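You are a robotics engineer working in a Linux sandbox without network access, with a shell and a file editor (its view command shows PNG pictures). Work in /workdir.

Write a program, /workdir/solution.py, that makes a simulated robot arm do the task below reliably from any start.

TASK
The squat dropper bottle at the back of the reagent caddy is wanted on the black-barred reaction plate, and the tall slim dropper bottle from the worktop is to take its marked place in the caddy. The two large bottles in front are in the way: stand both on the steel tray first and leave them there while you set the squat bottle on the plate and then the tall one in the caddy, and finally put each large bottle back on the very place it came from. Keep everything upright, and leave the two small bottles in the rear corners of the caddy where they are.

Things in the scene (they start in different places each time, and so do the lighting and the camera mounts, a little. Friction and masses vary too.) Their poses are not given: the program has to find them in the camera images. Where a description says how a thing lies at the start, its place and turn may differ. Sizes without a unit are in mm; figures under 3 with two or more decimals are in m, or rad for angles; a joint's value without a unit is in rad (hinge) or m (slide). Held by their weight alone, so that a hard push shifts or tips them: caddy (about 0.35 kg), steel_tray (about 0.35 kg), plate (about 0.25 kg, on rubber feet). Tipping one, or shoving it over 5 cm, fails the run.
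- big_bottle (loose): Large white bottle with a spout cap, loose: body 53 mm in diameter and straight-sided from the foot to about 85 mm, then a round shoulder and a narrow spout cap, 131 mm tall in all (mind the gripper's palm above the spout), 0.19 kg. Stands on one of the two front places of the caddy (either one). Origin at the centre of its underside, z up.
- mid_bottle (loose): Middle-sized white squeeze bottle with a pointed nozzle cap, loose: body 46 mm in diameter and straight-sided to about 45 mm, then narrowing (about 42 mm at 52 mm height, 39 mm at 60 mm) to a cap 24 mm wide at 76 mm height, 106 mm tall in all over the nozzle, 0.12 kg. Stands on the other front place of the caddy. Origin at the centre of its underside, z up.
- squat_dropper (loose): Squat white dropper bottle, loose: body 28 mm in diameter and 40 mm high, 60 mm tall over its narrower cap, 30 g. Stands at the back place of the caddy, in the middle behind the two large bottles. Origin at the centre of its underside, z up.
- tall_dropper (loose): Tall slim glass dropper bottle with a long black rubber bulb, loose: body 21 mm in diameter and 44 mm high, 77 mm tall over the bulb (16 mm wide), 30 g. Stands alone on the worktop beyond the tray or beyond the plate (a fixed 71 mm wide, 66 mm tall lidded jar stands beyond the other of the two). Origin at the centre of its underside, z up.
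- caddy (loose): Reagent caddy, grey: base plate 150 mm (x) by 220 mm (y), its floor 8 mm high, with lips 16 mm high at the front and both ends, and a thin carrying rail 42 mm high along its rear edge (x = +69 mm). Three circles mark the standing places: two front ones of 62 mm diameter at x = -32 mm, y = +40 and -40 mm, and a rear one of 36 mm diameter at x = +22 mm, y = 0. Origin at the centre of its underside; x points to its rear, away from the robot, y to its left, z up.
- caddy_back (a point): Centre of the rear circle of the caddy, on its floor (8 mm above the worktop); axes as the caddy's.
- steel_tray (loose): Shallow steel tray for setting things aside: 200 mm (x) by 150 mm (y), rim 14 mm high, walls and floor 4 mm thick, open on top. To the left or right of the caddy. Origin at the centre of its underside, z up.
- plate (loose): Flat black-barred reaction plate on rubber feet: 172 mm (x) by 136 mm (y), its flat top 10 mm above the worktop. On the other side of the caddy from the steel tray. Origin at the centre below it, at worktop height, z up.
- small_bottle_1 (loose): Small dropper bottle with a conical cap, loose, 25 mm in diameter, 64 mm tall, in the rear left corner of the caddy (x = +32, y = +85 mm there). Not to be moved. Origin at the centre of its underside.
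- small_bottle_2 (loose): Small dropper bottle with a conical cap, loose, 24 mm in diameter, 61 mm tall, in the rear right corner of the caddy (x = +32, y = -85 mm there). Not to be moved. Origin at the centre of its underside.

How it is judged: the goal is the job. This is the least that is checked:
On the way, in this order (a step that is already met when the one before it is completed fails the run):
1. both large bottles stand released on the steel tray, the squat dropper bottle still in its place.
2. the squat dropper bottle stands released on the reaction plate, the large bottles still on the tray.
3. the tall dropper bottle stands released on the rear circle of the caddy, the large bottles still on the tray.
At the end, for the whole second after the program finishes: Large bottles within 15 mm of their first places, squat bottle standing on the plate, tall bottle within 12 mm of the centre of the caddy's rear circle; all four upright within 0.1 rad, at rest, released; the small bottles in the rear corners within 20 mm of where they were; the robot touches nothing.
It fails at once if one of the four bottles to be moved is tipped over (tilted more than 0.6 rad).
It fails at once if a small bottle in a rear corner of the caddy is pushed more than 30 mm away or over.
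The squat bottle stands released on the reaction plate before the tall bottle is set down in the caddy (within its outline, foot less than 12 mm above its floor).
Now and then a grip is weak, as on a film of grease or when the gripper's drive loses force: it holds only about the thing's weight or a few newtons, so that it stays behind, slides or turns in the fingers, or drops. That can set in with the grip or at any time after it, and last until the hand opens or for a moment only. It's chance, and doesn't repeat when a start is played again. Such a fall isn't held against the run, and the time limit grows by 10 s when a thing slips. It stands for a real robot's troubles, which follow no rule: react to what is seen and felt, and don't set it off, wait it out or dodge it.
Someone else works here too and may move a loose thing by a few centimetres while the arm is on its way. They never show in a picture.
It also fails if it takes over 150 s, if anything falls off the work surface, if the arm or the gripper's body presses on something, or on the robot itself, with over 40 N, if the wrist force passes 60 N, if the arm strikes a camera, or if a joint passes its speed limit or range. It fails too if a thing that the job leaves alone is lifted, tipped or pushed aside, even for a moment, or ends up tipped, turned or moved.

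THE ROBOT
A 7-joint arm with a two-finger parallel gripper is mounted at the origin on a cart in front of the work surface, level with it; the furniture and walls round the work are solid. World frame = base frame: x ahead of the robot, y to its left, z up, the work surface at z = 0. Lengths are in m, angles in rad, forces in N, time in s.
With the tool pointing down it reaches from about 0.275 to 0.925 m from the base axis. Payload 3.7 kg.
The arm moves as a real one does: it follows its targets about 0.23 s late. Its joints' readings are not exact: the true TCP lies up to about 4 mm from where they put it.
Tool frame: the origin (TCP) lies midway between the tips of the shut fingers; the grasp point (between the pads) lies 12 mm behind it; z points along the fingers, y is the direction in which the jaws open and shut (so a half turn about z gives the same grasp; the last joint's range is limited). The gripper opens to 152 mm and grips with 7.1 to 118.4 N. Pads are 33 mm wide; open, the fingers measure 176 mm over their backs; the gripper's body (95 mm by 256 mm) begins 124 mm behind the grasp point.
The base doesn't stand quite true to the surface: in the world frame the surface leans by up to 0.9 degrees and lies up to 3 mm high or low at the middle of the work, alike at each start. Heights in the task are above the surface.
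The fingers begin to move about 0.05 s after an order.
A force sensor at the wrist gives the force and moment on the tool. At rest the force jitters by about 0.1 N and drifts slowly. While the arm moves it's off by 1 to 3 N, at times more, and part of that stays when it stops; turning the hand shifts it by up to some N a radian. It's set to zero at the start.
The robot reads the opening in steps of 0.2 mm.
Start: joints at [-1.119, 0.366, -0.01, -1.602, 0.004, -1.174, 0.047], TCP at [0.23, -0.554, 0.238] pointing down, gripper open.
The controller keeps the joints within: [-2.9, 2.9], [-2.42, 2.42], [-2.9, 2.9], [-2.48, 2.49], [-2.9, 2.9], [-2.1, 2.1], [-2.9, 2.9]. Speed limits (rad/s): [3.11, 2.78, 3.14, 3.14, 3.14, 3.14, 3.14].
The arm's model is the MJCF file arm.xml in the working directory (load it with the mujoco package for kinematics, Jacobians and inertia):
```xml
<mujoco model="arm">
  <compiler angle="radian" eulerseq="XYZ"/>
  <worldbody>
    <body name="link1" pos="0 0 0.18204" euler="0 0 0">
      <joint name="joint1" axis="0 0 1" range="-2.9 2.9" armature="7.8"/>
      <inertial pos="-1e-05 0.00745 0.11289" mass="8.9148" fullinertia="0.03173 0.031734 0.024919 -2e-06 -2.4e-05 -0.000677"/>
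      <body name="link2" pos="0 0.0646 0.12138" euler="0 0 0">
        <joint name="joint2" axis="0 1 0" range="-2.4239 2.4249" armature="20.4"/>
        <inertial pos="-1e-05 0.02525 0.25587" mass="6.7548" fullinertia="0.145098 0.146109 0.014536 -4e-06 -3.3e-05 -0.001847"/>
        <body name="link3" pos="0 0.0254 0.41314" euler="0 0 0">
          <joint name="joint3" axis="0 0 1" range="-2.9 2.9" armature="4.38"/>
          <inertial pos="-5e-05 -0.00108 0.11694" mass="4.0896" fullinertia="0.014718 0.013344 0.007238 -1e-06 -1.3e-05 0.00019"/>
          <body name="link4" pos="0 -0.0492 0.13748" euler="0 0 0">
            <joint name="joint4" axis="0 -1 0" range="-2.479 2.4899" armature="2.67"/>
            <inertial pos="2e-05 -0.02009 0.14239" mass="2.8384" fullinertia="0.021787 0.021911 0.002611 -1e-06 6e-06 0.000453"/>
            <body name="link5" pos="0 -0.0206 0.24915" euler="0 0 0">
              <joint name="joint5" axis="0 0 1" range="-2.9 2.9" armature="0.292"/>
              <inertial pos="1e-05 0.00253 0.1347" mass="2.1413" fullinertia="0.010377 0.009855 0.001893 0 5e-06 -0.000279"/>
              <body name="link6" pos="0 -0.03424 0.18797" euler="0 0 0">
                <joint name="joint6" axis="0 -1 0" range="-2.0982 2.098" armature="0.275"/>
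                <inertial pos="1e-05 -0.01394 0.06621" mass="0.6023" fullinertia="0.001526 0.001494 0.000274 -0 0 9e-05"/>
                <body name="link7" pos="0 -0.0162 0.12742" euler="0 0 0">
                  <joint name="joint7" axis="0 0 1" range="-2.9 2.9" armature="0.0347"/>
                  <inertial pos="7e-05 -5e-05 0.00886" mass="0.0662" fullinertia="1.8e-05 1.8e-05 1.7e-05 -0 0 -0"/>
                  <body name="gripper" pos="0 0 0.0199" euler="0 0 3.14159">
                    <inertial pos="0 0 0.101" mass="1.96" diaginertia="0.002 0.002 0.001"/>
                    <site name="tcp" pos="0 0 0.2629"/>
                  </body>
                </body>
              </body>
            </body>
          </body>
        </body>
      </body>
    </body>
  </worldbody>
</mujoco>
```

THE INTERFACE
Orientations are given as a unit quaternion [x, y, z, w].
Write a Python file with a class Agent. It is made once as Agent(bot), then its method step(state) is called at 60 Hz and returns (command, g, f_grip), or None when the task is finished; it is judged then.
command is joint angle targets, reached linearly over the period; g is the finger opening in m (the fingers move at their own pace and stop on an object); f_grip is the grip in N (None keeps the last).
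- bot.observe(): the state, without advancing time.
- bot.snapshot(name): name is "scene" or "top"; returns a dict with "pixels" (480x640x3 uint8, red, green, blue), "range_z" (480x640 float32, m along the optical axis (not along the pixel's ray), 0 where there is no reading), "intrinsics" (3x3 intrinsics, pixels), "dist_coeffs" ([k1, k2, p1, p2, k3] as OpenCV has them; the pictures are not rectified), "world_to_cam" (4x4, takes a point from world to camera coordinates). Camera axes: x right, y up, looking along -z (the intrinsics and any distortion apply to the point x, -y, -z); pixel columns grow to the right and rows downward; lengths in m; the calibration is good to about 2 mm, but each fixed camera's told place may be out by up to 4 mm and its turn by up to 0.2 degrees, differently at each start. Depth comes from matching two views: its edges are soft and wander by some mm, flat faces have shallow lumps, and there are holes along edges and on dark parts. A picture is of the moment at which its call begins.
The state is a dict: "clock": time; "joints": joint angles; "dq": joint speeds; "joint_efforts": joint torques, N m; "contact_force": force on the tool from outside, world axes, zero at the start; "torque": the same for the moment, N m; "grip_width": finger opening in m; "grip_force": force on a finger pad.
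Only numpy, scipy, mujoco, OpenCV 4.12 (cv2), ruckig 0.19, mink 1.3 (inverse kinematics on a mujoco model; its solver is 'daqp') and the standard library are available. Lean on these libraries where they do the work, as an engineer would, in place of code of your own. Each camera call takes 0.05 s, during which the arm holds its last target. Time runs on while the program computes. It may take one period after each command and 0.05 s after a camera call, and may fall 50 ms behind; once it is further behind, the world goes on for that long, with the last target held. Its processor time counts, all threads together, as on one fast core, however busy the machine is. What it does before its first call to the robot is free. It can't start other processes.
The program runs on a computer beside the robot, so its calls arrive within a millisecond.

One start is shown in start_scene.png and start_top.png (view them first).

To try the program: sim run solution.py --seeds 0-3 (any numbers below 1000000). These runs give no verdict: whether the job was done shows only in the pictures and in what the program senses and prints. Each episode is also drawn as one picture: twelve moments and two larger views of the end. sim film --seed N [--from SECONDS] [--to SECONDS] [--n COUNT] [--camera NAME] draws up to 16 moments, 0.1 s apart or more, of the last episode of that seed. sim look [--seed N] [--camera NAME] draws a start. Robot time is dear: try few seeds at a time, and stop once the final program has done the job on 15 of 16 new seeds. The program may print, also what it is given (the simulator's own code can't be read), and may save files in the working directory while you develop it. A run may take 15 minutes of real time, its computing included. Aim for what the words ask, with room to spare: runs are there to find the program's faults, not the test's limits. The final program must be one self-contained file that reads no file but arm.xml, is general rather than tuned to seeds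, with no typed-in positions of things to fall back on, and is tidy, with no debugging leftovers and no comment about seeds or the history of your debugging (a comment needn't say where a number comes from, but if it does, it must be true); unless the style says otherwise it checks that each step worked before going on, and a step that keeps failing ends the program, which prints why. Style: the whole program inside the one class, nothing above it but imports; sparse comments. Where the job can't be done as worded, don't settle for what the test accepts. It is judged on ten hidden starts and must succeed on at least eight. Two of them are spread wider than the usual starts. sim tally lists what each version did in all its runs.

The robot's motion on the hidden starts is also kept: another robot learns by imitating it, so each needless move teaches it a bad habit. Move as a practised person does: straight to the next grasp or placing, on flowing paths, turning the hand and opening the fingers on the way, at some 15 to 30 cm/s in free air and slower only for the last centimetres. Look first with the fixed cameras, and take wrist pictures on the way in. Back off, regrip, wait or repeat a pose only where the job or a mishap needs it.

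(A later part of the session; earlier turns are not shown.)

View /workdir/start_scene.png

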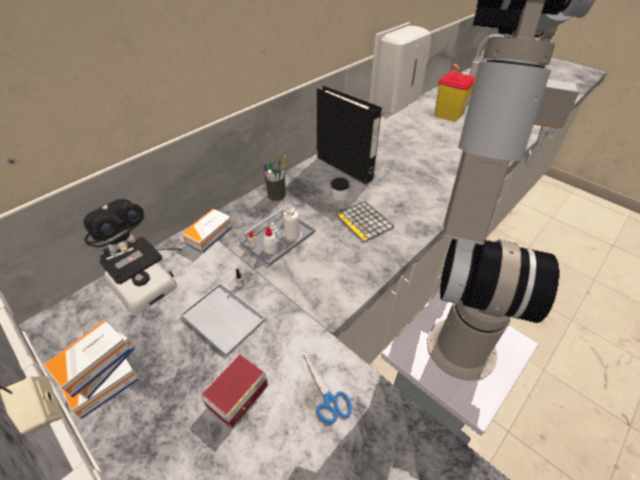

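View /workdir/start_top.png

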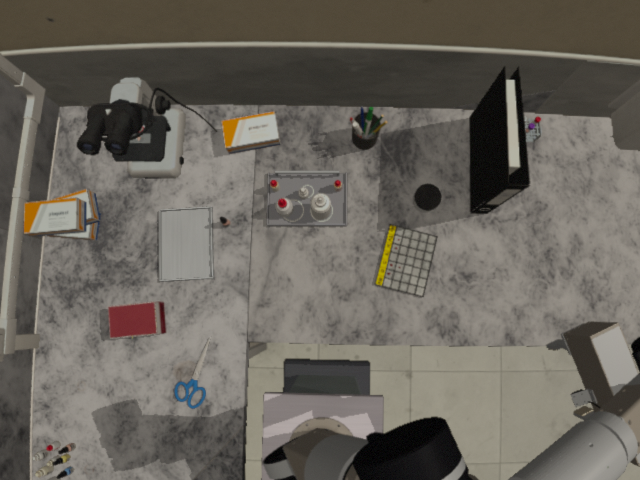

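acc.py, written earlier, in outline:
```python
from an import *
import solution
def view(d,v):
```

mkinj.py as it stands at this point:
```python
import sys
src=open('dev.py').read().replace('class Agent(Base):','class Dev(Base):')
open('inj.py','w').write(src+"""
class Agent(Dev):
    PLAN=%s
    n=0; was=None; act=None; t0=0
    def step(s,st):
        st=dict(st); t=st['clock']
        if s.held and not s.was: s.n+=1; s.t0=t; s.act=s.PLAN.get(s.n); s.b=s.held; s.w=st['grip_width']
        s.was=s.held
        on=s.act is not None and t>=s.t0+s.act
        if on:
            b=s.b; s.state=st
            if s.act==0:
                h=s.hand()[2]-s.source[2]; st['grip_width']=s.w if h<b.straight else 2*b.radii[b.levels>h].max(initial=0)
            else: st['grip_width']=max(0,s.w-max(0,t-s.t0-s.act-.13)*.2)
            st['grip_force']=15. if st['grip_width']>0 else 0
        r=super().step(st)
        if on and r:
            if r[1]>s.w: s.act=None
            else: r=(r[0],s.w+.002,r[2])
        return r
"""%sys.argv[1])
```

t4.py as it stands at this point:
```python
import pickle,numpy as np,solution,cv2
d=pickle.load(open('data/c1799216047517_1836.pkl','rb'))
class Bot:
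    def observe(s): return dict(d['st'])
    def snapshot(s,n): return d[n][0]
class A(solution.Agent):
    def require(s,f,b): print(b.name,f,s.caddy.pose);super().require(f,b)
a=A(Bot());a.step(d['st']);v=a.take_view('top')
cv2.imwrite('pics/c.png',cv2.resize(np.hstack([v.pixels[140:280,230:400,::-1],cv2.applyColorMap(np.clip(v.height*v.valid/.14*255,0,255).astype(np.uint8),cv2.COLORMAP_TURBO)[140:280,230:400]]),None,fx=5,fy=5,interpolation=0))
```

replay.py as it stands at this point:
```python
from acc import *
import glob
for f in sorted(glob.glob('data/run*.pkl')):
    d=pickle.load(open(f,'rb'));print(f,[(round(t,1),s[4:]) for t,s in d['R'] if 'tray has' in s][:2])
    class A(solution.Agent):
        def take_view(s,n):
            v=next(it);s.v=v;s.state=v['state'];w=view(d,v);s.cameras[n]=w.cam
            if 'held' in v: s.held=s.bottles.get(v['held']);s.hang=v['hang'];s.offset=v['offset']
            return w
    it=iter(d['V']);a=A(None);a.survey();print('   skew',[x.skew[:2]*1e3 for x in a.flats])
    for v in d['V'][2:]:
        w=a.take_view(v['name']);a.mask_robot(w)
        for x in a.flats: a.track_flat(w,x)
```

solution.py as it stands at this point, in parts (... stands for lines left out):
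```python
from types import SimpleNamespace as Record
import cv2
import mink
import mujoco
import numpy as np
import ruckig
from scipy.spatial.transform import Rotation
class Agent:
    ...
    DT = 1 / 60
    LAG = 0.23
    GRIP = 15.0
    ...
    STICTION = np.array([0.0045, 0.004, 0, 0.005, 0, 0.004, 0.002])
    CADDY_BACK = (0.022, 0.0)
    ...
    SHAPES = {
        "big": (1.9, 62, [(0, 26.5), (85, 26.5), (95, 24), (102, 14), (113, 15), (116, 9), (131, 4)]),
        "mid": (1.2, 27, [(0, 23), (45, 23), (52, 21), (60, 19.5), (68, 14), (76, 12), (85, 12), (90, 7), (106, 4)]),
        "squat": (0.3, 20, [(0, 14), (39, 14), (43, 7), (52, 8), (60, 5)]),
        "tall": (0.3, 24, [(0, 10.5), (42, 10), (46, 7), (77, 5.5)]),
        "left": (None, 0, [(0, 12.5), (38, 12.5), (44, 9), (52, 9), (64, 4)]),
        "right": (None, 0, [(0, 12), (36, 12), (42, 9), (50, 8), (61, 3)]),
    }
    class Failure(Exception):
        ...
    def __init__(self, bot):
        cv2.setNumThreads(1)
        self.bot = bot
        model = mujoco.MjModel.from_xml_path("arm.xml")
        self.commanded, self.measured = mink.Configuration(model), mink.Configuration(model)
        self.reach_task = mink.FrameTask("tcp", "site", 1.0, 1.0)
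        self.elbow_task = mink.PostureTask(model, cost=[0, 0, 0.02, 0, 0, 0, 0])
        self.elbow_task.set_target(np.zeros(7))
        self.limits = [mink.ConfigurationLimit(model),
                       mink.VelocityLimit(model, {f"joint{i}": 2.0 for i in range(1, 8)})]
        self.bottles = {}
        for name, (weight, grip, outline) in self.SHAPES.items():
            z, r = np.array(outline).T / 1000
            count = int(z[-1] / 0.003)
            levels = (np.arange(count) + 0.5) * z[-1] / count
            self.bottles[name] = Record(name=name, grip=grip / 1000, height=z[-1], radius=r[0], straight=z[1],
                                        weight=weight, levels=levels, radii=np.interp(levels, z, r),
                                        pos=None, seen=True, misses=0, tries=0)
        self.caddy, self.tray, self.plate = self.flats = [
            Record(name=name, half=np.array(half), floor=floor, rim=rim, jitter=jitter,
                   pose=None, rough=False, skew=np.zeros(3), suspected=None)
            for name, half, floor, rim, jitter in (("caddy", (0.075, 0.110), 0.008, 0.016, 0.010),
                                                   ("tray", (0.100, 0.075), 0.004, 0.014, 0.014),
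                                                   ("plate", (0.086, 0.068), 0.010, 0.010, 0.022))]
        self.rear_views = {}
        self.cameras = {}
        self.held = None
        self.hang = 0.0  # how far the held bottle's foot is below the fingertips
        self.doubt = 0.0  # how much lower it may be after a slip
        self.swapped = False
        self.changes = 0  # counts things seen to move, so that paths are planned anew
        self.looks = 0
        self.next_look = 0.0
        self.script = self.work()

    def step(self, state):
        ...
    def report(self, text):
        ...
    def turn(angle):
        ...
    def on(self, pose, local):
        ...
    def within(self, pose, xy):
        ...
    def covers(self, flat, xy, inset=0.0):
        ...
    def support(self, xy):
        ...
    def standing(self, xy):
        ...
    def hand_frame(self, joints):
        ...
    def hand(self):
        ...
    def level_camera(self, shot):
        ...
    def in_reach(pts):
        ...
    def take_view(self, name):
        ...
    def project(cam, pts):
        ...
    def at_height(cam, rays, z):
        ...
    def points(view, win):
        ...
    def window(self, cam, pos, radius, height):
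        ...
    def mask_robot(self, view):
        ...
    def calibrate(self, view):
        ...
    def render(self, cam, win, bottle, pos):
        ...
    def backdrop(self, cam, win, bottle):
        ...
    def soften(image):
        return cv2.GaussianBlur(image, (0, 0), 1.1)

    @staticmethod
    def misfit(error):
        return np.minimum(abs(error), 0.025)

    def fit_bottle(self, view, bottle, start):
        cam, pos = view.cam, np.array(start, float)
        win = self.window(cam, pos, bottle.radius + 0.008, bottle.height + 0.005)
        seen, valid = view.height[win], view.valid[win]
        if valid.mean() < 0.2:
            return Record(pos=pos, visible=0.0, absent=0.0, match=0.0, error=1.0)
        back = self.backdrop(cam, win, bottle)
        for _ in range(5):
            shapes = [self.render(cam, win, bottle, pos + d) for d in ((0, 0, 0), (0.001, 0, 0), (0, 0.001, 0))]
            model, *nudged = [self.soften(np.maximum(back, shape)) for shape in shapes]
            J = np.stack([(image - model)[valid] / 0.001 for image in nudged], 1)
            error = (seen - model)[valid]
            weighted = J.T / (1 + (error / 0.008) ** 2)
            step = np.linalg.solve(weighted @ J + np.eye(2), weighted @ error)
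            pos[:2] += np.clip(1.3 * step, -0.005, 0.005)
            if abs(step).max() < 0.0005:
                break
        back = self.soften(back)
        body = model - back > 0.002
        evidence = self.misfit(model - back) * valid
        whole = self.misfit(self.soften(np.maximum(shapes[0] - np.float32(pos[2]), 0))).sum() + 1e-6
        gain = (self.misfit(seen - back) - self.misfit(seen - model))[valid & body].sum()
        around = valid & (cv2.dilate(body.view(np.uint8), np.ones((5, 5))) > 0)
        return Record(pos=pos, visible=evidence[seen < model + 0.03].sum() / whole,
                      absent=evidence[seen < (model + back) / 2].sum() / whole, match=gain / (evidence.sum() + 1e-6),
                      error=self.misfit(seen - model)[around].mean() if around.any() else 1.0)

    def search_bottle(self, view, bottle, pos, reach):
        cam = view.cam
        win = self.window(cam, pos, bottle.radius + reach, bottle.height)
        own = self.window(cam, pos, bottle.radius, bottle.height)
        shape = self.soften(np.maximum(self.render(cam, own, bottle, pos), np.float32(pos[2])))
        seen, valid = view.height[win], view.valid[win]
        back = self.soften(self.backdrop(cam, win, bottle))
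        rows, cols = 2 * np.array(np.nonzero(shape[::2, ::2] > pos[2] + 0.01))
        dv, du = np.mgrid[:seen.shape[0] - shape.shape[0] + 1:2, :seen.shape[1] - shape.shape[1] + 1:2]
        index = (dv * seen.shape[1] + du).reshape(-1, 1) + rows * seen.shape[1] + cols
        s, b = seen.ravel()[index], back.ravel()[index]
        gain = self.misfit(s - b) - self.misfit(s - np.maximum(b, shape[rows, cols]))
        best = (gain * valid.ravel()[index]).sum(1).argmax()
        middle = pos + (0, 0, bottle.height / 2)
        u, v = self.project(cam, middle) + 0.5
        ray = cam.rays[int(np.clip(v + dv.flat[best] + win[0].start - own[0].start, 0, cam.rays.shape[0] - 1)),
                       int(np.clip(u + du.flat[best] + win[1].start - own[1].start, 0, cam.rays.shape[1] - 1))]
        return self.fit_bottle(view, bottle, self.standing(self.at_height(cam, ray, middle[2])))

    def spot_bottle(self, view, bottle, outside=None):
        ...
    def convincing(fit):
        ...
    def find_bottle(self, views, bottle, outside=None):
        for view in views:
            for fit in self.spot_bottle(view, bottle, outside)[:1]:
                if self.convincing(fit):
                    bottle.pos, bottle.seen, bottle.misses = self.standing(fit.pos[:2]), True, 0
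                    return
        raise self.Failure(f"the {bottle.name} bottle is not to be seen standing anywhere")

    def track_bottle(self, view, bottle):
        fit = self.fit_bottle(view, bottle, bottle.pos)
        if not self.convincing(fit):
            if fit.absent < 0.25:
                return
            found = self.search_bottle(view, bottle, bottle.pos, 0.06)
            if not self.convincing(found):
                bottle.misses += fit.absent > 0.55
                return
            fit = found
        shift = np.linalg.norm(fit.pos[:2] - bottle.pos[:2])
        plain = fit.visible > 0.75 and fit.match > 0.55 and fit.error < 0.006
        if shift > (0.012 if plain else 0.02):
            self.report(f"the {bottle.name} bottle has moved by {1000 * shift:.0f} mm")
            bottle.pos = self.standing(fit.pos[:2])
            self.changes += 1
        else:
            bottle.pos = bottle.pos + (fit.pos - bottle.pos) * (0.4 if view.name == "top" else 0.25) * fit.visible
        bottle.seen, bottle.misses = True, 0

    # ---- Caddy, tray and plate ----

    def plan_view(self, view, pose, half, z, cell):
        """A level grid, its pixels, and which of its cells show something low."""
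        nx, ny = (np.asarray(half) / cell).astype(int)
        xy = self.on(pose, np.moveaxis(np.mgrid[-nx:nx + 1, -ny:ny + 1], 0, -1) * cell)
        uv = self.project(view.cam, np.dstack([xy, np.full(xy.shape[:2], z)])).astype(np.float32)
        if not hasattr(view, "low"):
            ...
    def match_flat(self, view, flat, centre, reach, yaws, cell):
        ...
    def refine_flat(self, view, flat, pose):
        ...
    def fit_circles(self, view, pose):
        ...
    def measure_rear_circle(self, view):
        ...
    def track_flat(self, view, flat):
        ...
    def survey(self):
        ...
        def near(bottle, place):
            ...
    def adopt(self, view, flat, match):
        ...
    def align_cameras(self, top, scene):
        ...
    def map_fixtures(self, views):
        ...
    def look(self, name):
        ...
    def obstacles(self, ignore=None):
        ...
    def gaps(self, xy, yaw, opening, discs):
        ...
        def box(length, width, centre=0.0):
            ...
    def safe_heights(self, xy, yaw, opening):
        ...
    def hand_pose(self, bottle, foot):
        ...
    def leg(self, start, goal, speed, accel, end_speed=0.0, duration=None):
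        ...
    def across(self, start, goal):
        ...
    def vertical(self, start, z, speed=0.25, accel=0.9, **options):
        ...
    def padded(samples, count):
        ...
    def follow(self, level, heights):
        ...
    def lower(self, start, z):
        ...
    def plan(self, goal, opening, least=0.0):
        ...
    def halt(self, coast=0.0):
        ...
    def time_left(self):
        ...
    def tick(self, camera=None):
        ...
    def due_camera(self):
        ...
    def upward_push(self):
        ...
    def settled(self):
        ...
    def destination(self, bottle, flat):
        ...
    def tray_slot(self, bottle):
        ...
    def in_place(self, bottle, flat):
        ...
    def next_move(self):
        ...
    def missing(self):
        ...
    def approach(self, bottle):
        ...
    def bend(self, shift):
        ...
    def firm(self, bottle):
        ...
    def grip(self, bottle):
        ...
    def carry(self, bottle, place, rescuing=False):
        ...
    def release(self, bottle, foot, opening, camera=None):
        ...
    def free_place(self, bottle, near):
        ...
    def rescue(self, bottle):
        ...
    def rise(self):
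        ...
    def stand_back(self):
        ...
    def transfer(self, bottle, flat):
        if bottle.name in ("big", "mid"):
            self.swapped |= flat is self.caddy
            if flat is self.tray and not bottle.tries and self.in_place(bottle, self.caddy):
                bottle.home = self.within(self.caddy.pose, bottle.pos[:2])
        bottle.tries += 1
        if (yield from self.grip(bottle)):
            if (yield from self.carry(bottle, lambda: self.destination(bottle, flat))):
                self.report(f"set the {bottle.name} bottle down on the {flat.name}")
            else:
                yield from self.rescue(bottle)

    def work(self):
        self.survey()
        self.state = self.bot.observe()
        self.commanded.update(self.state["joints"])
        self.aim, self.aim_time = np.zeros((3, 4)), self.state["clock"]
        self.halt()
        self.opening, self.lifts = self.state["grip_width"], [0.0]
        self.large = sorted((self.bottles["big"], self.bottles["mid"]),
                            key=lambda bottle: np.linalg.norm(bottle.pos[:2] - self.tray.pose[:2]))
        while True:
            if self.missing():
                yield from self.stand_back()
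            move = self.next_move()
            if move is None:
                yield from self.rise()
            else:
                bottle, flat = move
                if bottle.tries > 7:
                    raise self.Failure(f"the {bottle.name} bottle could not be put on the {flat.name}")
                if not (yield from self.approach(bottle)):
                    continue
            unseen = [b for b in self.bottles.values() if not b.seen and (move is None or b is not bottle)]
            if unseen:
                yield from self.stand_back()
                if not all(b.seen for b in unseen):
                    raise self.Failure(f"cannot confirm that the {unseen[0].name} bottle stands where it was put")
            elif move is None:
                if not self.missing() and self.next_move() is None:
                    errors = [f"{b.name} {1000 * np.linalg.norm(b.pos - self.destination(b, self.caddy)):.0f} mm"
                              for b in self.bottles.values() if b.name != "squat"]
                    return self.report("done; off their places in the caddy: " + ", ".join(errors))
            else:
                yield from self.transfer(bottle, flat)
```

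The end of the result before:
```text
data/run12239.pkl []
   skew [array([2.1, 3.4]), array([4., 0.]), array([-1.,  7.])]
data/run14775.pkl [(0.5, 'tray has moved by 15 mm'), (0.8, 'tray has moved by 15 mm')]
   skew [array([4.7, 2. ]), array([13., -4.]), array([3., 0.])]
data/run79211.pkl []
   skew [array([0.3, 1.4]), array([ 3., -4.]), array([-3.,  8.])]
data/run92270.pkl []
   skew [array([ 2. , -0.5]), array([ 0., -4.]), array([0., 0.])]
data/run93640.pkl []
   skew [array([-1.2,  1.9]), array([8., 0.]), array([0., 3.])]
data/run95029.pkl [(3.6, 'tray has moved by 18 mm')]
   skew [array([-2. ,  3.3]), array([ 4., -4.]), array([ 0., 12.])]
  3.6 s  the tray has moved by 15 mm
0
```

```bash
cd /workdir; md5sum solution.py; sim run solution.py --seeds 400-407 | grep -v "set the\|printed\|drawn"; sim run solution.py --seeds 408-415 | grep -v "set the\|printed\|drawn"
```

```text
3b96db3f49ad5b49aef1f186cbd40257  solution.py
seed 400: ran (42.62 s, 0.58 s of it while the program computed)
  peaks (forces smoothed over 0.04 s; joint_speed as a share of its limit): {'wrist_N': 21.24, 'joint_speed': 0.38}
     41.3 s  done; off their places in the caddy: big 3 mm, mid 2 mm, tall 2 mm, left 2 mm, right 1 mm
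seed 401: ran (41.73 s, 0.58 s of it while the program computed)
  peaks (forces smoothed over 0.04 s; joint_speed as a share of its limit): {'wrist_N': 20.33, 'joint_speed': 0.53}; upsets: ['steel_tray was moved 19 mm at 6.0 s']
      6.1 s  the tray has moved by 23 mm
     40.4 s  done; off their places in the caddy: big 0 mm, mid 1 mm, tall 2 mm, left 2 mm, right 1 mm
seed 402: ran (44.82 s, 0.55 s of it while the program computed)
  peaks (forces smoothed over 0.04 s; joint_speed as a share of its limit): {'wrist_N': 22.72, 'joint_speed': 0.25}; upsets: ['steel_tray was moved 20 mm at 1.4 s']
      1.7 s  the tray has moved by 20 mm
     43.5 s  done; off their places in the caddy: big 4 mm, mid 4 mm, tall 5 mm, left 2 mm, right 2 mm
seed 403: ran (39.3 s, 0.57 s of it while the program computed)
  peaks (forces smoothed over 0.04 s; joint_speed as a share of its limit): {'wrist_N': 20.16, 'joint_speed': 0.23}; upsets: ['steel_tray was moved 28 mm at 3.6 s']
      3.7 s  the tray has moved by 29 mm
     38.0 s  done; off their places in the caddy: big 1 mm, mid 1 mm, tall 4 mm, left 2 mm, right 1 mm
seed 404: ran (45.36 s, 0.56 s of it while the program computed)
  peaks (forces smoothed over 0.04 s; joint_speed as a share of its limit): {'wrist_N': 22.36, 'joint_speed': 0.46}; upsets: ['steel_tray was moved 27 mm at 6.3 s']
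      6.6 s  the tray has moved by 27 mm
     44.1 s  done; off their places in the caddy: big 2 mm, mid 1 mm, tall 6 mm, left 3 mm, right 1 mm
seed 405: ran (41.2 s, 0.57 s of it while the program computed)
  peaks (forces smoothed over 0.04 s; joint_speed as a share of its limit): {'wrist_N': 18.77, 'joint_speed': 0.43}
     39.9 s  done; off their places in the caddy: big 1 mm, mid 1 mm, tall 1 mm, left 3 mm, right 4 mm
seed 406: ran (48.97 s, 0.62 s of it while the program computed)
  peaks (forces smoothed over 0.04 s; joint_speed as a share of its limit): {'wrist_N': 20.83, 'joint_speed': 0.25}
     47.7 s  done; off their places in the caddy: big 3 mm, mid 1 mm, tall 1 mm, left 2 mm, right 2 mm
seed 407: ran (42.53 s, 0.53 s of it while the program computed)
  peaks (forces smoothed over 0.04 s; joint_speed as a share of its limit): {'wrist_N': 22.63, 'joint_speed': 0.29}
     41.2 s  done; off their places in the caddy: big 2 mm, mid 4 mm, tall 2 mm, left 1 mm, right 2 mm
8 run
seed 408: ran (46.21 s, 0.59 s of it while the program computed)
  peaks (forces smoothed over 0.04 s; joint_speed as a share of its limit): {'wrist_N': 20.73, 'joint_speed': 0.44}; upsets: ['steel_tray was moved 26 mm at 1.6 s']
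      1.7 s  the tray has moved by 25 mm
     44.9 s  done; off their places in the caddy: big 6 mm, mid 1 mm, tall 1 mm, left 1 mm, right 2 mm
seed 409: ran (40.67 s, 0.57 s of it while the program computed)
  peaks (forces smoothed over 0.04 s; joint_speed as a share of its limit): {'wrist_N': 22.16, 'joint_speed': 0.36}
     39.4 s  done; off their places in the caddy: big 2 mm, mid 2 mm, tall 1 mm, left 1 mm, right 2 mm
seed 410: ran (42.62 s, 0.53 s of it while the program computed)
  peaks (forces smoothed over 0.04 s; joint_speed as a share of its limit): {'wrist_N': 23.13, 'joint_speed': 0.55}
     41.3 s  done; off their places in the caddy: big 0 mm, mid 1 mm, tall 1 mm, left 1 mm, right 1 mm
seed 411: ran (42.01 s, 0.61 s of it while the program computed)
  peaks (forces smoothed over 0.04 s; joint_speed as a share of its limit): {'wrist_N': 20.81, 'joint_speed': 0.49}; upsets: ['steel_tray was moved 29 mm at 6.0 s']
      6.3 s  the tray has moved by 30 mm
     40.7 s  done; off their places in the caddy: big 5 mm, mid 2 mm, tall 2 mm, left 1 mm, right 1 mm
seed 412: ran (36.43 s, 0.5 s of it while the program computed)
  peaks (forces smoothed over 0.04 s; joint_speed as a share of its limit): {'wrist_N': 18.11, 'joint_speed': 0.31}
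     35.1 s  the tall bottle has moved by 28 mm
    Stopped at 35.1 s: there is no room for the fingers round the tall bottle
seed 413: ran (42.18 s, 0.62 s of it while the program computed)
  peaks (forces smoothed over 0.04 s; joint_speed as a share of its limit): {'wrist_N': 25.06, 'joint_speed': 0.34}; upsets: ['steel_tray was moved 29 mm at 2.2 s']
      2.2 s  the tray has moved by 30 mm
     40.9 s  done; off their places in the caddy: big 3 mm, mid 6 mm, tall 4 mm, left 2 mm, right 3 mm
seed 414: ran (41.91 s, 0.54 s of it while the program computed)
  peaks (forces smoothed over 0.04 s; joint_speed as a share of its limit): {'wrist_N': 19.35, 'joint_speed': 0.37}
     40.6 s  done; off their places in the caddy: big 1 mm, mid 2 mm, tall 5 mm, left 1 mm, right 1 mm
seed 415: ran (42.96 s, 0.54 s of it while the program computed)
  peaks (forces smoothed over 0.04 s; joint_speed as a share of its limit): {'wrist_N': 22.82, 'joint_speed': 0.43}
     16.9 s  the squat bottle is slipping
     41.7 s  done; off their places in the caddy: big 7 mm, mid 3 mm, tall 8 mm, left 1 mm, right 1 mm
8 run
```

```bash
cd /workdir; sim film --seed 412 --from 32 --to 36.4 --n 6 --camera scene; python mkdev.py; sim run dev.py --seeds 412 | tee o.txt | tail -8; T=$(grep -oP 'log \K\d+' o.txt); python - <<E
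from acc import *
d=load('$T')
for f in d['F']:
    if f[2]=='tall' and 30<f[0]<42 and f[4].visible>.1: print(round(f[0],1),f[1],f[3][:2]*1e3,f[4].pos[:2]*1e3,'vis %.2f abs %.2f m %.2f e %.1f'%(f[4].visible,f[4].absent,f[4].match,f[4].error*1e3))
o=[]
for v in [v for v in d['V'] if v['name']=='scene' and 32.5<v['state']['clock']<36.5][:6]:
    w=view(d,v);u,r=a.project(w.cam,v['pos']['tall']+(0,0,.04)).astype(int);W=np.s_[r-32:r+32,u-32:u+32]
    im=cv2.resize(np.vstack([w.pixels[W][...,::-1],cv2.applyColorMap(np.clip(w.height*w.valid/.16*255,0,255).astype(np.uint8)[W],cv2.COLORMAP_TURBO)]),None,fx=5,fy=5,interpolation=0);cv2.putText(im,'%.1f'%v['state']['clock'],(5,20),0,.7,(0,255,0));o.append(im)
cv2.imwrite('pics/c.png',np.hstack(o))
E
```

View /workdir/pics/c.png

```text
picture: /workdir/pics/part_0_412.png
     23.3 s  set the squat bottle down on the plate
     30.1 s  set the tall bottle down on the caddy
     37.0 s  set the mid bottle down on the caddy
     43.7 s  set the big bottle down on the caddy
     44.8 s  done; off their places in the caddy: big 2 mm, mid 7 mm, tall 6 mm, left 1 mm, right 4 mm
    log 77888 rear {'scene': (np.float32(1.0), array([0.02299753, 0.00032999])), 'top': (np.float32(0.95), array([ 0.02099753, -0.00067001]))} final {'big': [-1.6, -1.1], 'mid': [-5.7, -3.4], 'tall': [-4.6, -3.0], 'left': [0.5, -0.1], 'right': [2.6, -2.4]} offset [-0.7  6.2 -4.8]
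seed 412 drawn, picture: /workdir/pics/film_106_412.png
1 run
30.4 scene [622.3  27.7] [619.6  22.7] vis 0.68 abs 0.07 m 0.70 e 4.4
30.9 scene [621.9  26.8] [618.6  23.8] vis 0.97 abs 0.07 m 0.59 e 4.7
31.4 scene [621.1  26.1] [618.9  23.7] vis 0.95 abs 0.10 m 0.69 e 4.0
31.7 top [620.6  25.5] [620.9  20.2] vis 0.91 abs 0.03 m 0.77 e 3.2
31.9 scene [620.7  23.6] [619.8  22.7] vis 0.92 abs 0.05 m 0.73 e 3.5
32.2 scene [620.5  23.4] [619.6  24.2] vis 0.89 abs 0.10 m 0.69 e 3.6
32.4 scene [620.3  23.6] [620.2  23.2] vis 0.87 abs 0.04 m 0.73 e 3.7
32.7 scene [620.3  23.5] [618.2  23.1] vis 0.83 abs 0.07 m 0.72 e 3.6
34.3 scene [619.8  23.4] [618.1  24.8] vis 0.84 abs 0.09 m 0.68 e 3.7
34.6 top [619.5  23.7] [621.4  21.9] vis 1.00 abs 0.07 m 0.64 e 4.2
34.8 scene [620.3  23. ] [620.6  24.8] vis 0.98 abs 0.10 m 0.66 e 3.9
35.1 top [620.3  23.4] [619.9  21.7] vis 0.79 abs 0.06 m 0.75 e 3.5
35.3 scene [620.2  22.9] [618.6  24.1] vis 0.89 abs 0.07 m 0.69 e 3.8
37.3 scene [619.8  23.2] [608.6  33.9] vis 0.45 abs 0.01 m 0.68 e 8.8
37.8 scene [618.6  24.4] [613.6  27.1] vis 0.69 abs 0.03 m 0.64 e 6.9
38.3 scene [617.7  24.8] [616.4  28.6] vis 0.61 abs 0.03 m 0.75 e 5.7
38.8 scene [617.5  25.4] [614.4  28. ] vis 0.76 abs 0.04 m 0.76 e 4.5
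39.1 scene [616.9  25.9] [615.1  27.4] vis 0.63 abs 0.03 m 0.76 e 5.2
39.3 scene [616.6  26.1] [617.   25.6] vis 0.74 abs 0.03 m 0.74 e 5.3
39.6 scene [616.7  26. ] [617.   26.3] vis 0.70 abs 0.09 m 0.62 e 4.9
39.8 scene [616.8  26.1] [616.2  26.5] vis 0.74 abs 0.08 m 0.69 e 5.2
41.5 top [616.7  26.2] [622.2  21.6] vis 0.77 abs 0.07 m 0.68 e 3.3
41.7 scene [618.4  24.8] [615.4  26. ] vis 0.58 abs 0.04 m 0.72 e 4.7
42.0 top [617.9  24.9] [621.1  22.2] vis 0.76 abs 0.13 m 0.59 e 3.7
```

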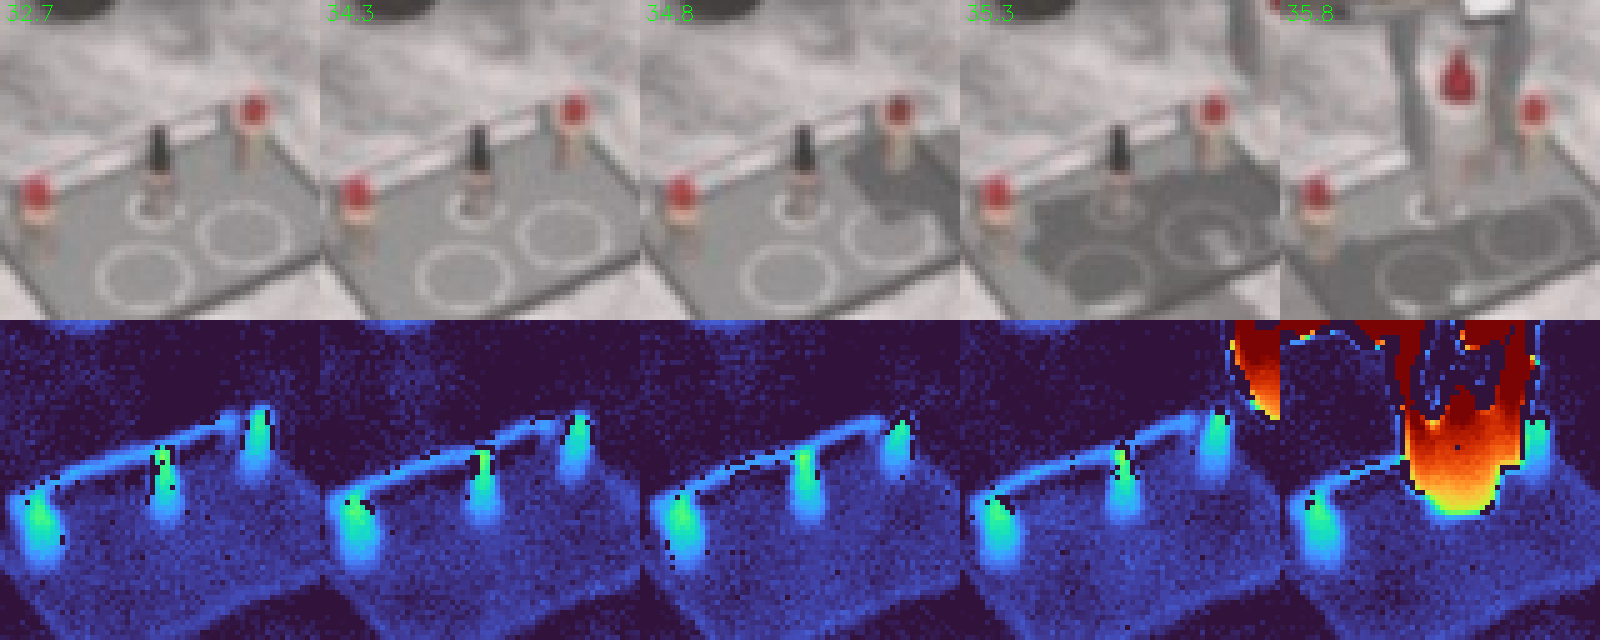

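```bash
cd /workdir; python - <<'E'
s=open('solution.py').read()
def rep(a,b):
    global s
    assert s.count(a)==1,(s.count(a),a); s=s.replace(a,b)
def between(a,b,new):
    global s
    i=s.index(a);j=s.index(b,i) if b else len(s);s=s[:i]+new+s[j:]
between("    def fit_bottle","    def search_bottle",'''    def fit_bottle(self, view, bottle, start):
        """Slides the bottle's shape into the picture; `vacated` is the share of it seen to be empty at the start."""
        cam, pos = view.cam, np.array(start, float)
        win = self.window(cam, pos, bottle.radius + 0.008, bottle.height + 0.005)
        seen, valid = view.height[win], view.valid[win]
        if valid.mean() < 0.2:
            return Record(pos=pos, visible=0.0, vacated=0.0, match=0.0, error=1.0)
        back = self.backdrop(cam, win, bottle)
        alone = self.render(cam, win, bottle, pos)
        first = self.soften(np.maximum(back, alone))
        whole = self.misfit(self.soften(np.maximum(alone - np.float32(pos[2]), 0))).sum() + 1e-6
        for _ in range(5):
            model, *nudged = [self.soften(np.maximum(back, self.render(cam, win, bottle, pos + nudge)))
                              for nudge in ((0, 0, 0), (0.001, 0, 0), (0, 0.001, 0))]
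            J = np.stack([(image - model)[valid] / 0.001 for image in nudged], 1)
            error = (seen - model)[valid]
            weighted = J.T / (1 + (error / 0.008) ** 2)
            step = np.linalg.solve(weighted @ J + np.eye(2), weighted @ error)
            pos[:2] += np.clip(1.3 * step, -0.005, 0.005)
            if abs(step).max() < 0.0005:
                break
        back = self.soften(back)
        body = model - back > 0.002
        evidence = self.misfit(model - back) * valid
        gain = (self.misfit(seen - back) - self.misfit(seen - model))[valid & body].sum()
        around = valid & (cv2.dilate(body.view(np.uint8), np.ones((5, 5))) > 0)
        return Record(pos=pos, visible=evidence[seen < model + 0.03].sum() / whole,
                      vacated=self.misfit(first - back)[valid & (seen < (first + back) / 2)].sum() / whole,
                      match=gain / (evidence.sum() + 1e-6),
                      error=self.misfit(seen - model)[around].mean() if around.any() else 1.0)

''')
between("    def track_bottle","    # ---- Caddy, tray",'''    def track_bottle(self, view, bottle):
        """A move is believed only if the bottle is plainly seen elsewhere or its old place is seen to be empty."""
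        fit = self.fit_bottle(view, bottle, bottle.pos)
        vacated = fit.vacated
        if vacated > 0.25 and not self.convincing(fit):
            fit = self.search_bottle(view, bottle, bottle.pos, 0.06)
        if not self.convincing(fit):
            bottle.misses += vacated > 0.55
            return
        shift = np.linalg.norm(fit.pos[:2] - bottle.pos[:2])
        plain = fit.visible > 0.75 and fit.match > 0.55 and fit.error < 0.006
        if shift > 0.012 and (plain or vacated > 0.4):
            self.report(f"the {bottle.name} bottle has moved by {1000 * shift:.0f} mm")
            bottle.pos = self.standing(fit.pos[:2])
            self.changes += 1
        elif shift < 0.012:
            trust = (0.4 if view.name == "top" else 0.3) * min(fit.visible, 1) ** 2
            bottle.pos = bottle.pos + (fit.pos - bottle.pos) * trust
        else:
            return
        bottle.seen, bottle.misses = True, 0

''')
rep("        self.swapped = False\n","        self.swapped = False\n        self.finished = set()\n")
rep('''                self.report(f"set the {bottle.name}''','''                self.finished.add((bottle.name, flat.name))
                self.report(f"set the {bottle.name}''')
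rep('''                if not (yield from self.approach(bottle)):''','''                if (bottle.name, flat.name) in self.finished:
                    self.report(f"the {bottle.name} bottle seems out of place; taking a clear look")
                    self.finished.remove((bottle.name, flat.name))
                    yield from self.stand_back()
                    continue
                if not (yield from self.approach(bottle)):''')
open('solution.py','w').write(s)
E
cat > replay.py <<'E'
from acc import *
import glob
Q=[]
for f in sorted(glob.glob('data/run*.pkl')):
    d=pickle.load(open(f,'rb'));print(f)
    class A(solution.Agent):
        def take_view(s,n):
            v=next(it);s.v=v;s.state=v['state'];w=view(d,v);s.cameras[n]=w.cam
            if 'held' in v: s.held=s.bottles.get(v['held']);s.hang=v['hang'];s.offset=v['offset']
            return w
    it=iter(d['V']);a=A(None);a.survey()
    for v in d['V'][2:]:
        for n,b in a.bottles.items():
            if v['pos'][n] is None: b.pos=None
            elif b.pos is None: b.pos=v['pos'][n]
        w=a.look(v['name'])
        for b in a.bottles.values():
            if b.misses: print('miss',b.name,v['state']['clock'])
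        # a staged 25 mm move: is it found again?
        b=list(a.bottles.values())[np.random.randint(4)]
        if b.pos is not None and a.fit_bottle(w,b,b.pos).visible>.8:
            p=b.pos;t=np.random.uniform(0,6.28);b.pos=p+.025*np.array([np.cos(t),np.sin(t),0]);r=a.report;a.report=lambda t:0
            a.track_bottle(w,b);Q.append(np.linalg.norm((b.pos-p)[:2]));b.pos=p;b.misses=0;a.report=r
Q=np.array(Q);print(len(Q),(Q<.008).mean(),(Q>.026).mean())
E
python replay.py; python t3.py | grep -c "FAIL\|NONE"; awk 'length>120{print FNR}' solution.py; grep -n absent solution.py
```

```text
data/run12239.pkl
data/run14775.pkl
data/run77888.pkl
data/run79211.pkl
data/run92270.pkl
data/run93640.pkl
data/run95029.pkl
  3.6 s  the tray has moved by 15 mm
545 0.9688073394495413 0.0
0
```

```bash
cd /workdir; python mkdev.py; python mkinj.py "{2:0,5:0}"; cat >> inj.py <<'E'
    once=True
    def transfer(s,b,f):
        yield from super().transfer(b,f)
        if b.name=='tall' and b.pos is not None and s.covers(s.caddy,b.pos[:2]) and s.once: s.once=False; b.pos=b.pos+(-.02,.015,0)
E
sim run inj.py --seeds 50 | cut -c1-150; md5sum solution.py; sim run solution.py --seeds 500-507 | grep -v "set the\|printed\|drawn"
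```

```text
seed 50: ran (53.18 s, 1.55 s of it while the program computed)
  peaks (forces smoothed over 0.04 s; joint_speed as a share of its limit): {'wrist_N': 21.36, 'joint_speed': 0.37}
  printed:
      7.9 s  set the mid bottle down on the tray
     12.2 s  the big bottle is slipping
     17.4 s  set the big bottle down on the tray
     21.3 s  the squat bottle is slipping
     23.5 s  the squat bottle is slipping
     28.3 s  set the squat bottle down on the plate
     33.6 s  set the tall bottle down on the caddy
     33.6 s  the tall bottle seems out of place; taking a clear look
     36.5 s  the tall bottle has moved by 27 mm
     42.8 s  set the big bottle down on the caddy
     49.6 s  set the mid bottle down on the caddy
     50.9 s  done; off their places in the caddy: big 7 mm, mid 1 mm, tall 3 mm, left 2 mm, right 5 mm
    log 96322 rear {'scene': (np.float32(0.95), array([ 0.02397773, -0.00298967])), 'top': (np.float32(0.9916667), array([ 0.02297773, -0.00298967]))}
seed 50 drawn, picture: /workdir/pics/film_107_50.png
1 run
9c8b4778fb72a6cdabaf1b2726972d5d  solution.py
seed 500: ran (46.28 s, 0.58 s of it while the program computed)
  peaks (forces smoothed over 0.04 s; joint_speed as a share of its limit): {'wrist_N': 22.95, 'joint_speed': 0.28}; upsets: ['steel_tray was moved 22 mm at 6.1 s']
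      6.2 s  the tray has moved by 23 mm
     45.0 s  done; off their places in the caddy: big 2 mm, mid 0 mm, tall 1 mm, left 1 mm, right 1 mm
seed 501: ran (39.68 s, 0.63 s of it while the program computed)
  peaks (forces smoothed over 0.04 s; joint_speed as a share of its limit): {'wrist_N': 21.04, 'joint_speed': 0.56}
     38.4 s  done; off their places in the caddy: big 4 mm, mid 1 mm, tall 4 mm, left 3 mm, right 1 mm
seed 502: ran (40.31 s, 0.51 s of it while the program computed)
  peaks (forces smoothed over 0.04 s; joint_speed as a share of its limit): {'wrist_N': 21.68, 'joint_speed': 0.58}; upsets: ['steel_tray was moved 20 mm at 2.0 s']
      2.1 s  the tray has moved by 17 mm
     39.0 s  done; off their places in the caddy: big 2 mm, mid 7 mm, tall 3 mm, left 1 mm, right 3 mm
seed 503: ran (43.12 s, 0.48 s of it while the program computed)
  peaks (forces smoothed over 0.04 s; joint_speed as a share of its limit): {'wrist_N': 22.54, 'joint_speed': 0.33}
     41.8 s  done; off their places in the caddy: big 1 mm, mid 1 mm, tall 1 mm, left 4 mm, right 1 mm
seed 504: ran (42.16 s, 0.51 s of it while the program computed)
  peaks (forces smoothed over 0.04 s; joint_speed as a share of its limit): {'wrist_N': 20.11, 'joint_speed': 0.57}
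     40.9 s  done; off their places in the caddy: big 3 mm, mid 0 mm, tall 3 mm, left 1 mm, right 1 mm
seed 505: ran (42.41 s, 0.64 s of it while the program computed)
  peaks (forces smoothed over 0.04 s; joint_speed as a share of its limit): {'wrist_N': 21.37, 'joint_speed': 0.2}
     41.1 s  done; off their places in the caddy: big 3 mm, mid 5 mm, tall 1 mm, left 2 mm, right 1 mm
seed 506: ran (45.08 s, 0.63 s of it while the program computed)
  peaks (forces smoothed over 0.04 s; joint_speed as a share of its limit): {'wrist_N': 21.8, 'joint_speed': 0.48}; upsets: ['steel_tray was moved 34 mm at 1.9 s']
      2.2 s  the tray has moved by 29 mm
     43.8 s  done; off their places in the caddy: big 6 mm, mid 0 mm, tall 3 mm, left 1 mm, right 1 mm
seed 507: ran (43.51 s, 0.51 s of it while the program computed)
  peaks (forces smoothed over 0.04 s; joint_speed as a share of its limit): {'wrist_N': 22.42, 'joint_speed': 0.28}
     42.2 s  done; off their places in the caddy: big 3 mm, mid 2 mm, tall 2 mm, left 2 mm, right 0 mm
8 run
```

```bash
cd /workdir; sim run solution.py --seeds 508-515 | grep -v "set the\|printed\|drawn"; sim tally solution.py | tail -12; python - <<'E'
import cv2,glob,numpy as np
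o=[cv2.resize(cv2.imread(sorted(glob.glob('pics/film_*_%d.png'%s))[-1])[830:1030,760:1060],None,fx=1.6,fy=1.6,interpolation=2) for s in range(500,516)]
cv2.imwrite('pics/c.png',np.vstack([np.hstack(o[i*4:i*4+4]) for i in range(4)]))
E
grep -n "#" solution.py; grep -n "print(" solution.py; wc -l solution.py
```

View /workdir/pics/c.png

```text
seed 508: ran (43.81 s, 0.53 s of it while the program computed)
  peaks (forces smoothed over 0.04 s; joint_speed as a share of its limit): {'wrist_N': 21.08, 'joint_speed': 0.49}; upsets: ['steel_tray was moved 34 mm at 2.0 s']
      2.1 s  the tray has moved by 34 mm
     42.5 s  done; off their places in the caddy: big 5 mm, mid 2 mm, tall 1 mm, left 2 mm, right 1 mm
seed 509: ran (43.96 s, 0.49 s of it while the program computed)
  peaks (forces smoothed over 0.04 s; joint_speed as a share of its limit): {'wrist_N': 18.07, 'joint_speed': 0.48}
     42.7 s  done; off their places in the caddy: big 3 mm, mid 2 mm, tall 3 mm, left 3 mm, right 2 mm
seed 510: ran (47.02 s, 0.57 s of it while the program computed)
  peaks (forces smoothed over 0.04 s; joint_speed as a share of its limit): {'wrist_N': 19.72, 'joint_speed': 0.34}
     45.7 s  done; off their places in the caddy: big 3 mm, mid 5 mm, tall 2 mm, left 3 mm, right 1 mm
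seed 511: ran (42.61 s, 0.56 s of it while the program computed)
  peaks (forces smoothed over 0.04 s; joint_speed as a share of its limit): {'wrist_N': 21.4, 'joint_speed': 0.53}
     41.3 s  done; off their places in the caddy: big 1 mm, mid 4 mm, tall 4 mm, left 1 mm, right 4 mm
seed 512: ran (41.08 s, 0.45 s of it while the program computed)
  peaks (forces smoothed over 0.04 s; joint_speed as a share of its limit): {'wrist_N': 21.96, 'joint_speed': 0.31}
     39.8 s  done; off their places in the caddy: big 1 mm, mid 3 mm, tall 4 mm, left 1 mm, right 1 mm
seed 513: ran (43.06 s, 0.66 s of it while the program computed)
  peaks (forces smoothed over 0.04 s; joint_speed as a share of its limit): {'wrist_N': 24.74, 'joint_speed': 0.49}; upsets: ['steel_tray was moved 31 mm at 2.3 s']
      2.3 s  the tray has moved by 35 mm
     41.8 s  done; off their places in the caddy: big 4 mm, mid 2 mm, tall 1 mm, left 2 mm, right 1 mm
seed 514: ran (45.54 s, 0.59 s of it while the program computed)
  peaks (forces smoothed over 0.04 s; joint_speed as a share of its limit): {'wrist_N': 22.38, 'joint_speed': 0.44}
     44.2 s  done; off their places in the caddy: big 2 mm, mid 6 mm, tall 4 mm, left 5 mm, right 2 mm
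seed 515: ran (41.51 s, 0.51 s of it while the program computed)
  peaks (forces smoothed over 0.04 s; joint_speed as a share of its limit): {'wrist_N': 23.97, 'joint_speed': 0.48}
     40.2 s  done; off their places in the caddy: big 2 mm, mid 1 mm, tall 1 mm, left 2 mm, right 3 mm
8 run
version 6, inj.py: 3 runs, on seeds 20-22; peak wrist force 23 N, highest fall 46 mm, largest shift of a thing to be left alone 374 mm
version 7, cap.py: 31 runs, on seeds 100-129,200; peak wrist force 0 N, highest fall 0 mm, largest shift of a thing to be left alone 2 mm
version 8, inj2.py: 2 runs, on seeds 9,30; peak wrist force 23 N, highest fall 0 mm, largest shift of a thing to be left alone 5 mm
version 9, dev.py: 4 runs, on seeds 40-43; peak wrist force 24 N, highest fall 0 mm, largest shift of a thing to be left alone 6 mm
version 10, solution.py: 16 runs, on seeds 200-215; peak wrist force 26 N, highest fall 0 mm, largest shift of a thing to be left alone 8 mm
version 11, dev.py: 1 runs, on seeds 212; peak wrist force 20 N, highest fall 0 mm, largest shift of a thing to be left alone 6 mm
version 12, solution.py: 8 runs, on seeds 300-307; peak wrist force 25 N, highest fall 0 mm, largest shift of a thing to be left alone 11 mm
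version 13, dev.py: 1 runs, on seeds 307; peak wrist force 20 N, highest fall 0 mm, largest shift of a thing to be left alone 5 mm
version 14, solution.py: 16 runs, on seeds 400-415; peak wrist force 25 N, highest fall 0 mm, largest shift of a thing to be left alone 331 mm
version 15, dev.py: 1 runs, on seeds 412; peak wrist force 19 N, highest fall 0 mm, largest shift of a thing to be left alone 6 mm
version 16, inj.py: 1 runs, on seeds 50; peak wrist force 21 N, highest fall 0 mm, largest shift of a thing to be left alone 8 mm
version 17, solution.py as it stands: 16 runs, on seeds 500-515; peak wrist force 25 N, highest fall 0 mm, largest shift of a thing to be left alone 7 mm
21:    # Added to the joint targets in the direction of motion, to overcome friction.
24:    # Per bottle: weight in N, then in mm the fingertip height above its foot and its outline as (height, radius).
64:        self.hang = 0.0  # how far the held bottle's foot is below the fingertips
65:        self.doubt = 0.0  # how much lower it may be after a slip
68:        self.changes = 0  # counts things seen to move, so that paths are planned anew
84:    # ---- Geometry ----
118:    # ---- Cameras ----
207:    # ---- Bottles in the depth pictures ----
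341:    # ---- Caddy, tray and plate ----
439:    # ---- The scene as a whole ----
521:    # ---- Paths ----
667:    # ---- Control ----
709:    # ---- The job ----
78:            print(f"Stopped at {state['clock']:.1f} s: {failure}")
82:        print(f"{self.state['clock']:5.1f} s  {text}")
950 solution.py
```

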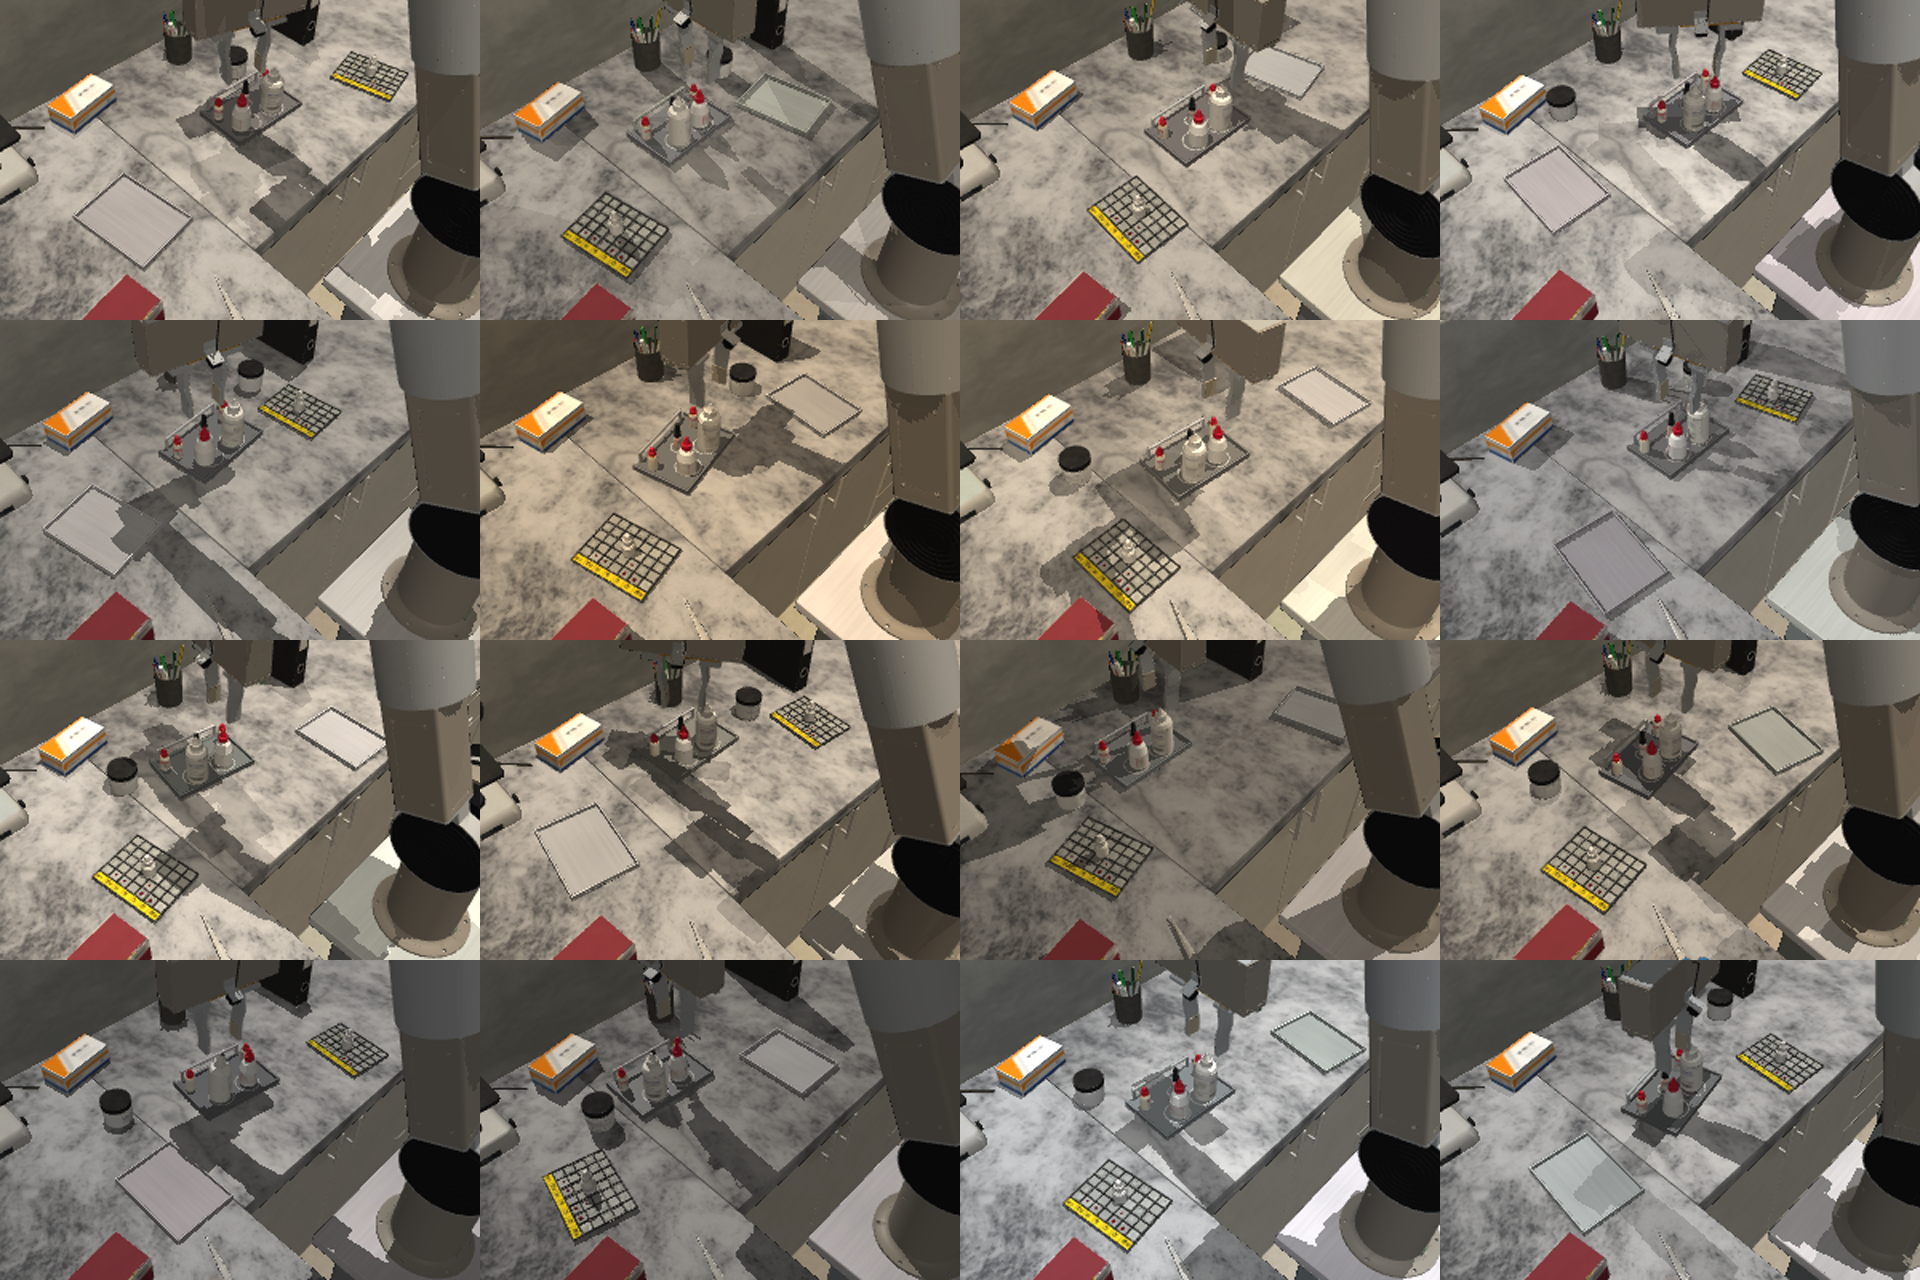

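```bash
cd /workdir; rm -rf data __pycache__ o.txt; rm -f acc*.py an*.py cap.py dev.py fake.py fuzz.py id.py inj*.py last.py mk*.py p2.py p3.py per.py pl.py probe.py replay.py t[1-6].py v.py; ls; md5sum solution.py
```

```text
arm.xml
pics
solution.py
start_scene.png
start_top.png
9c8b4778fb72a6cdabaf1b2726972d5d  solution.py
```

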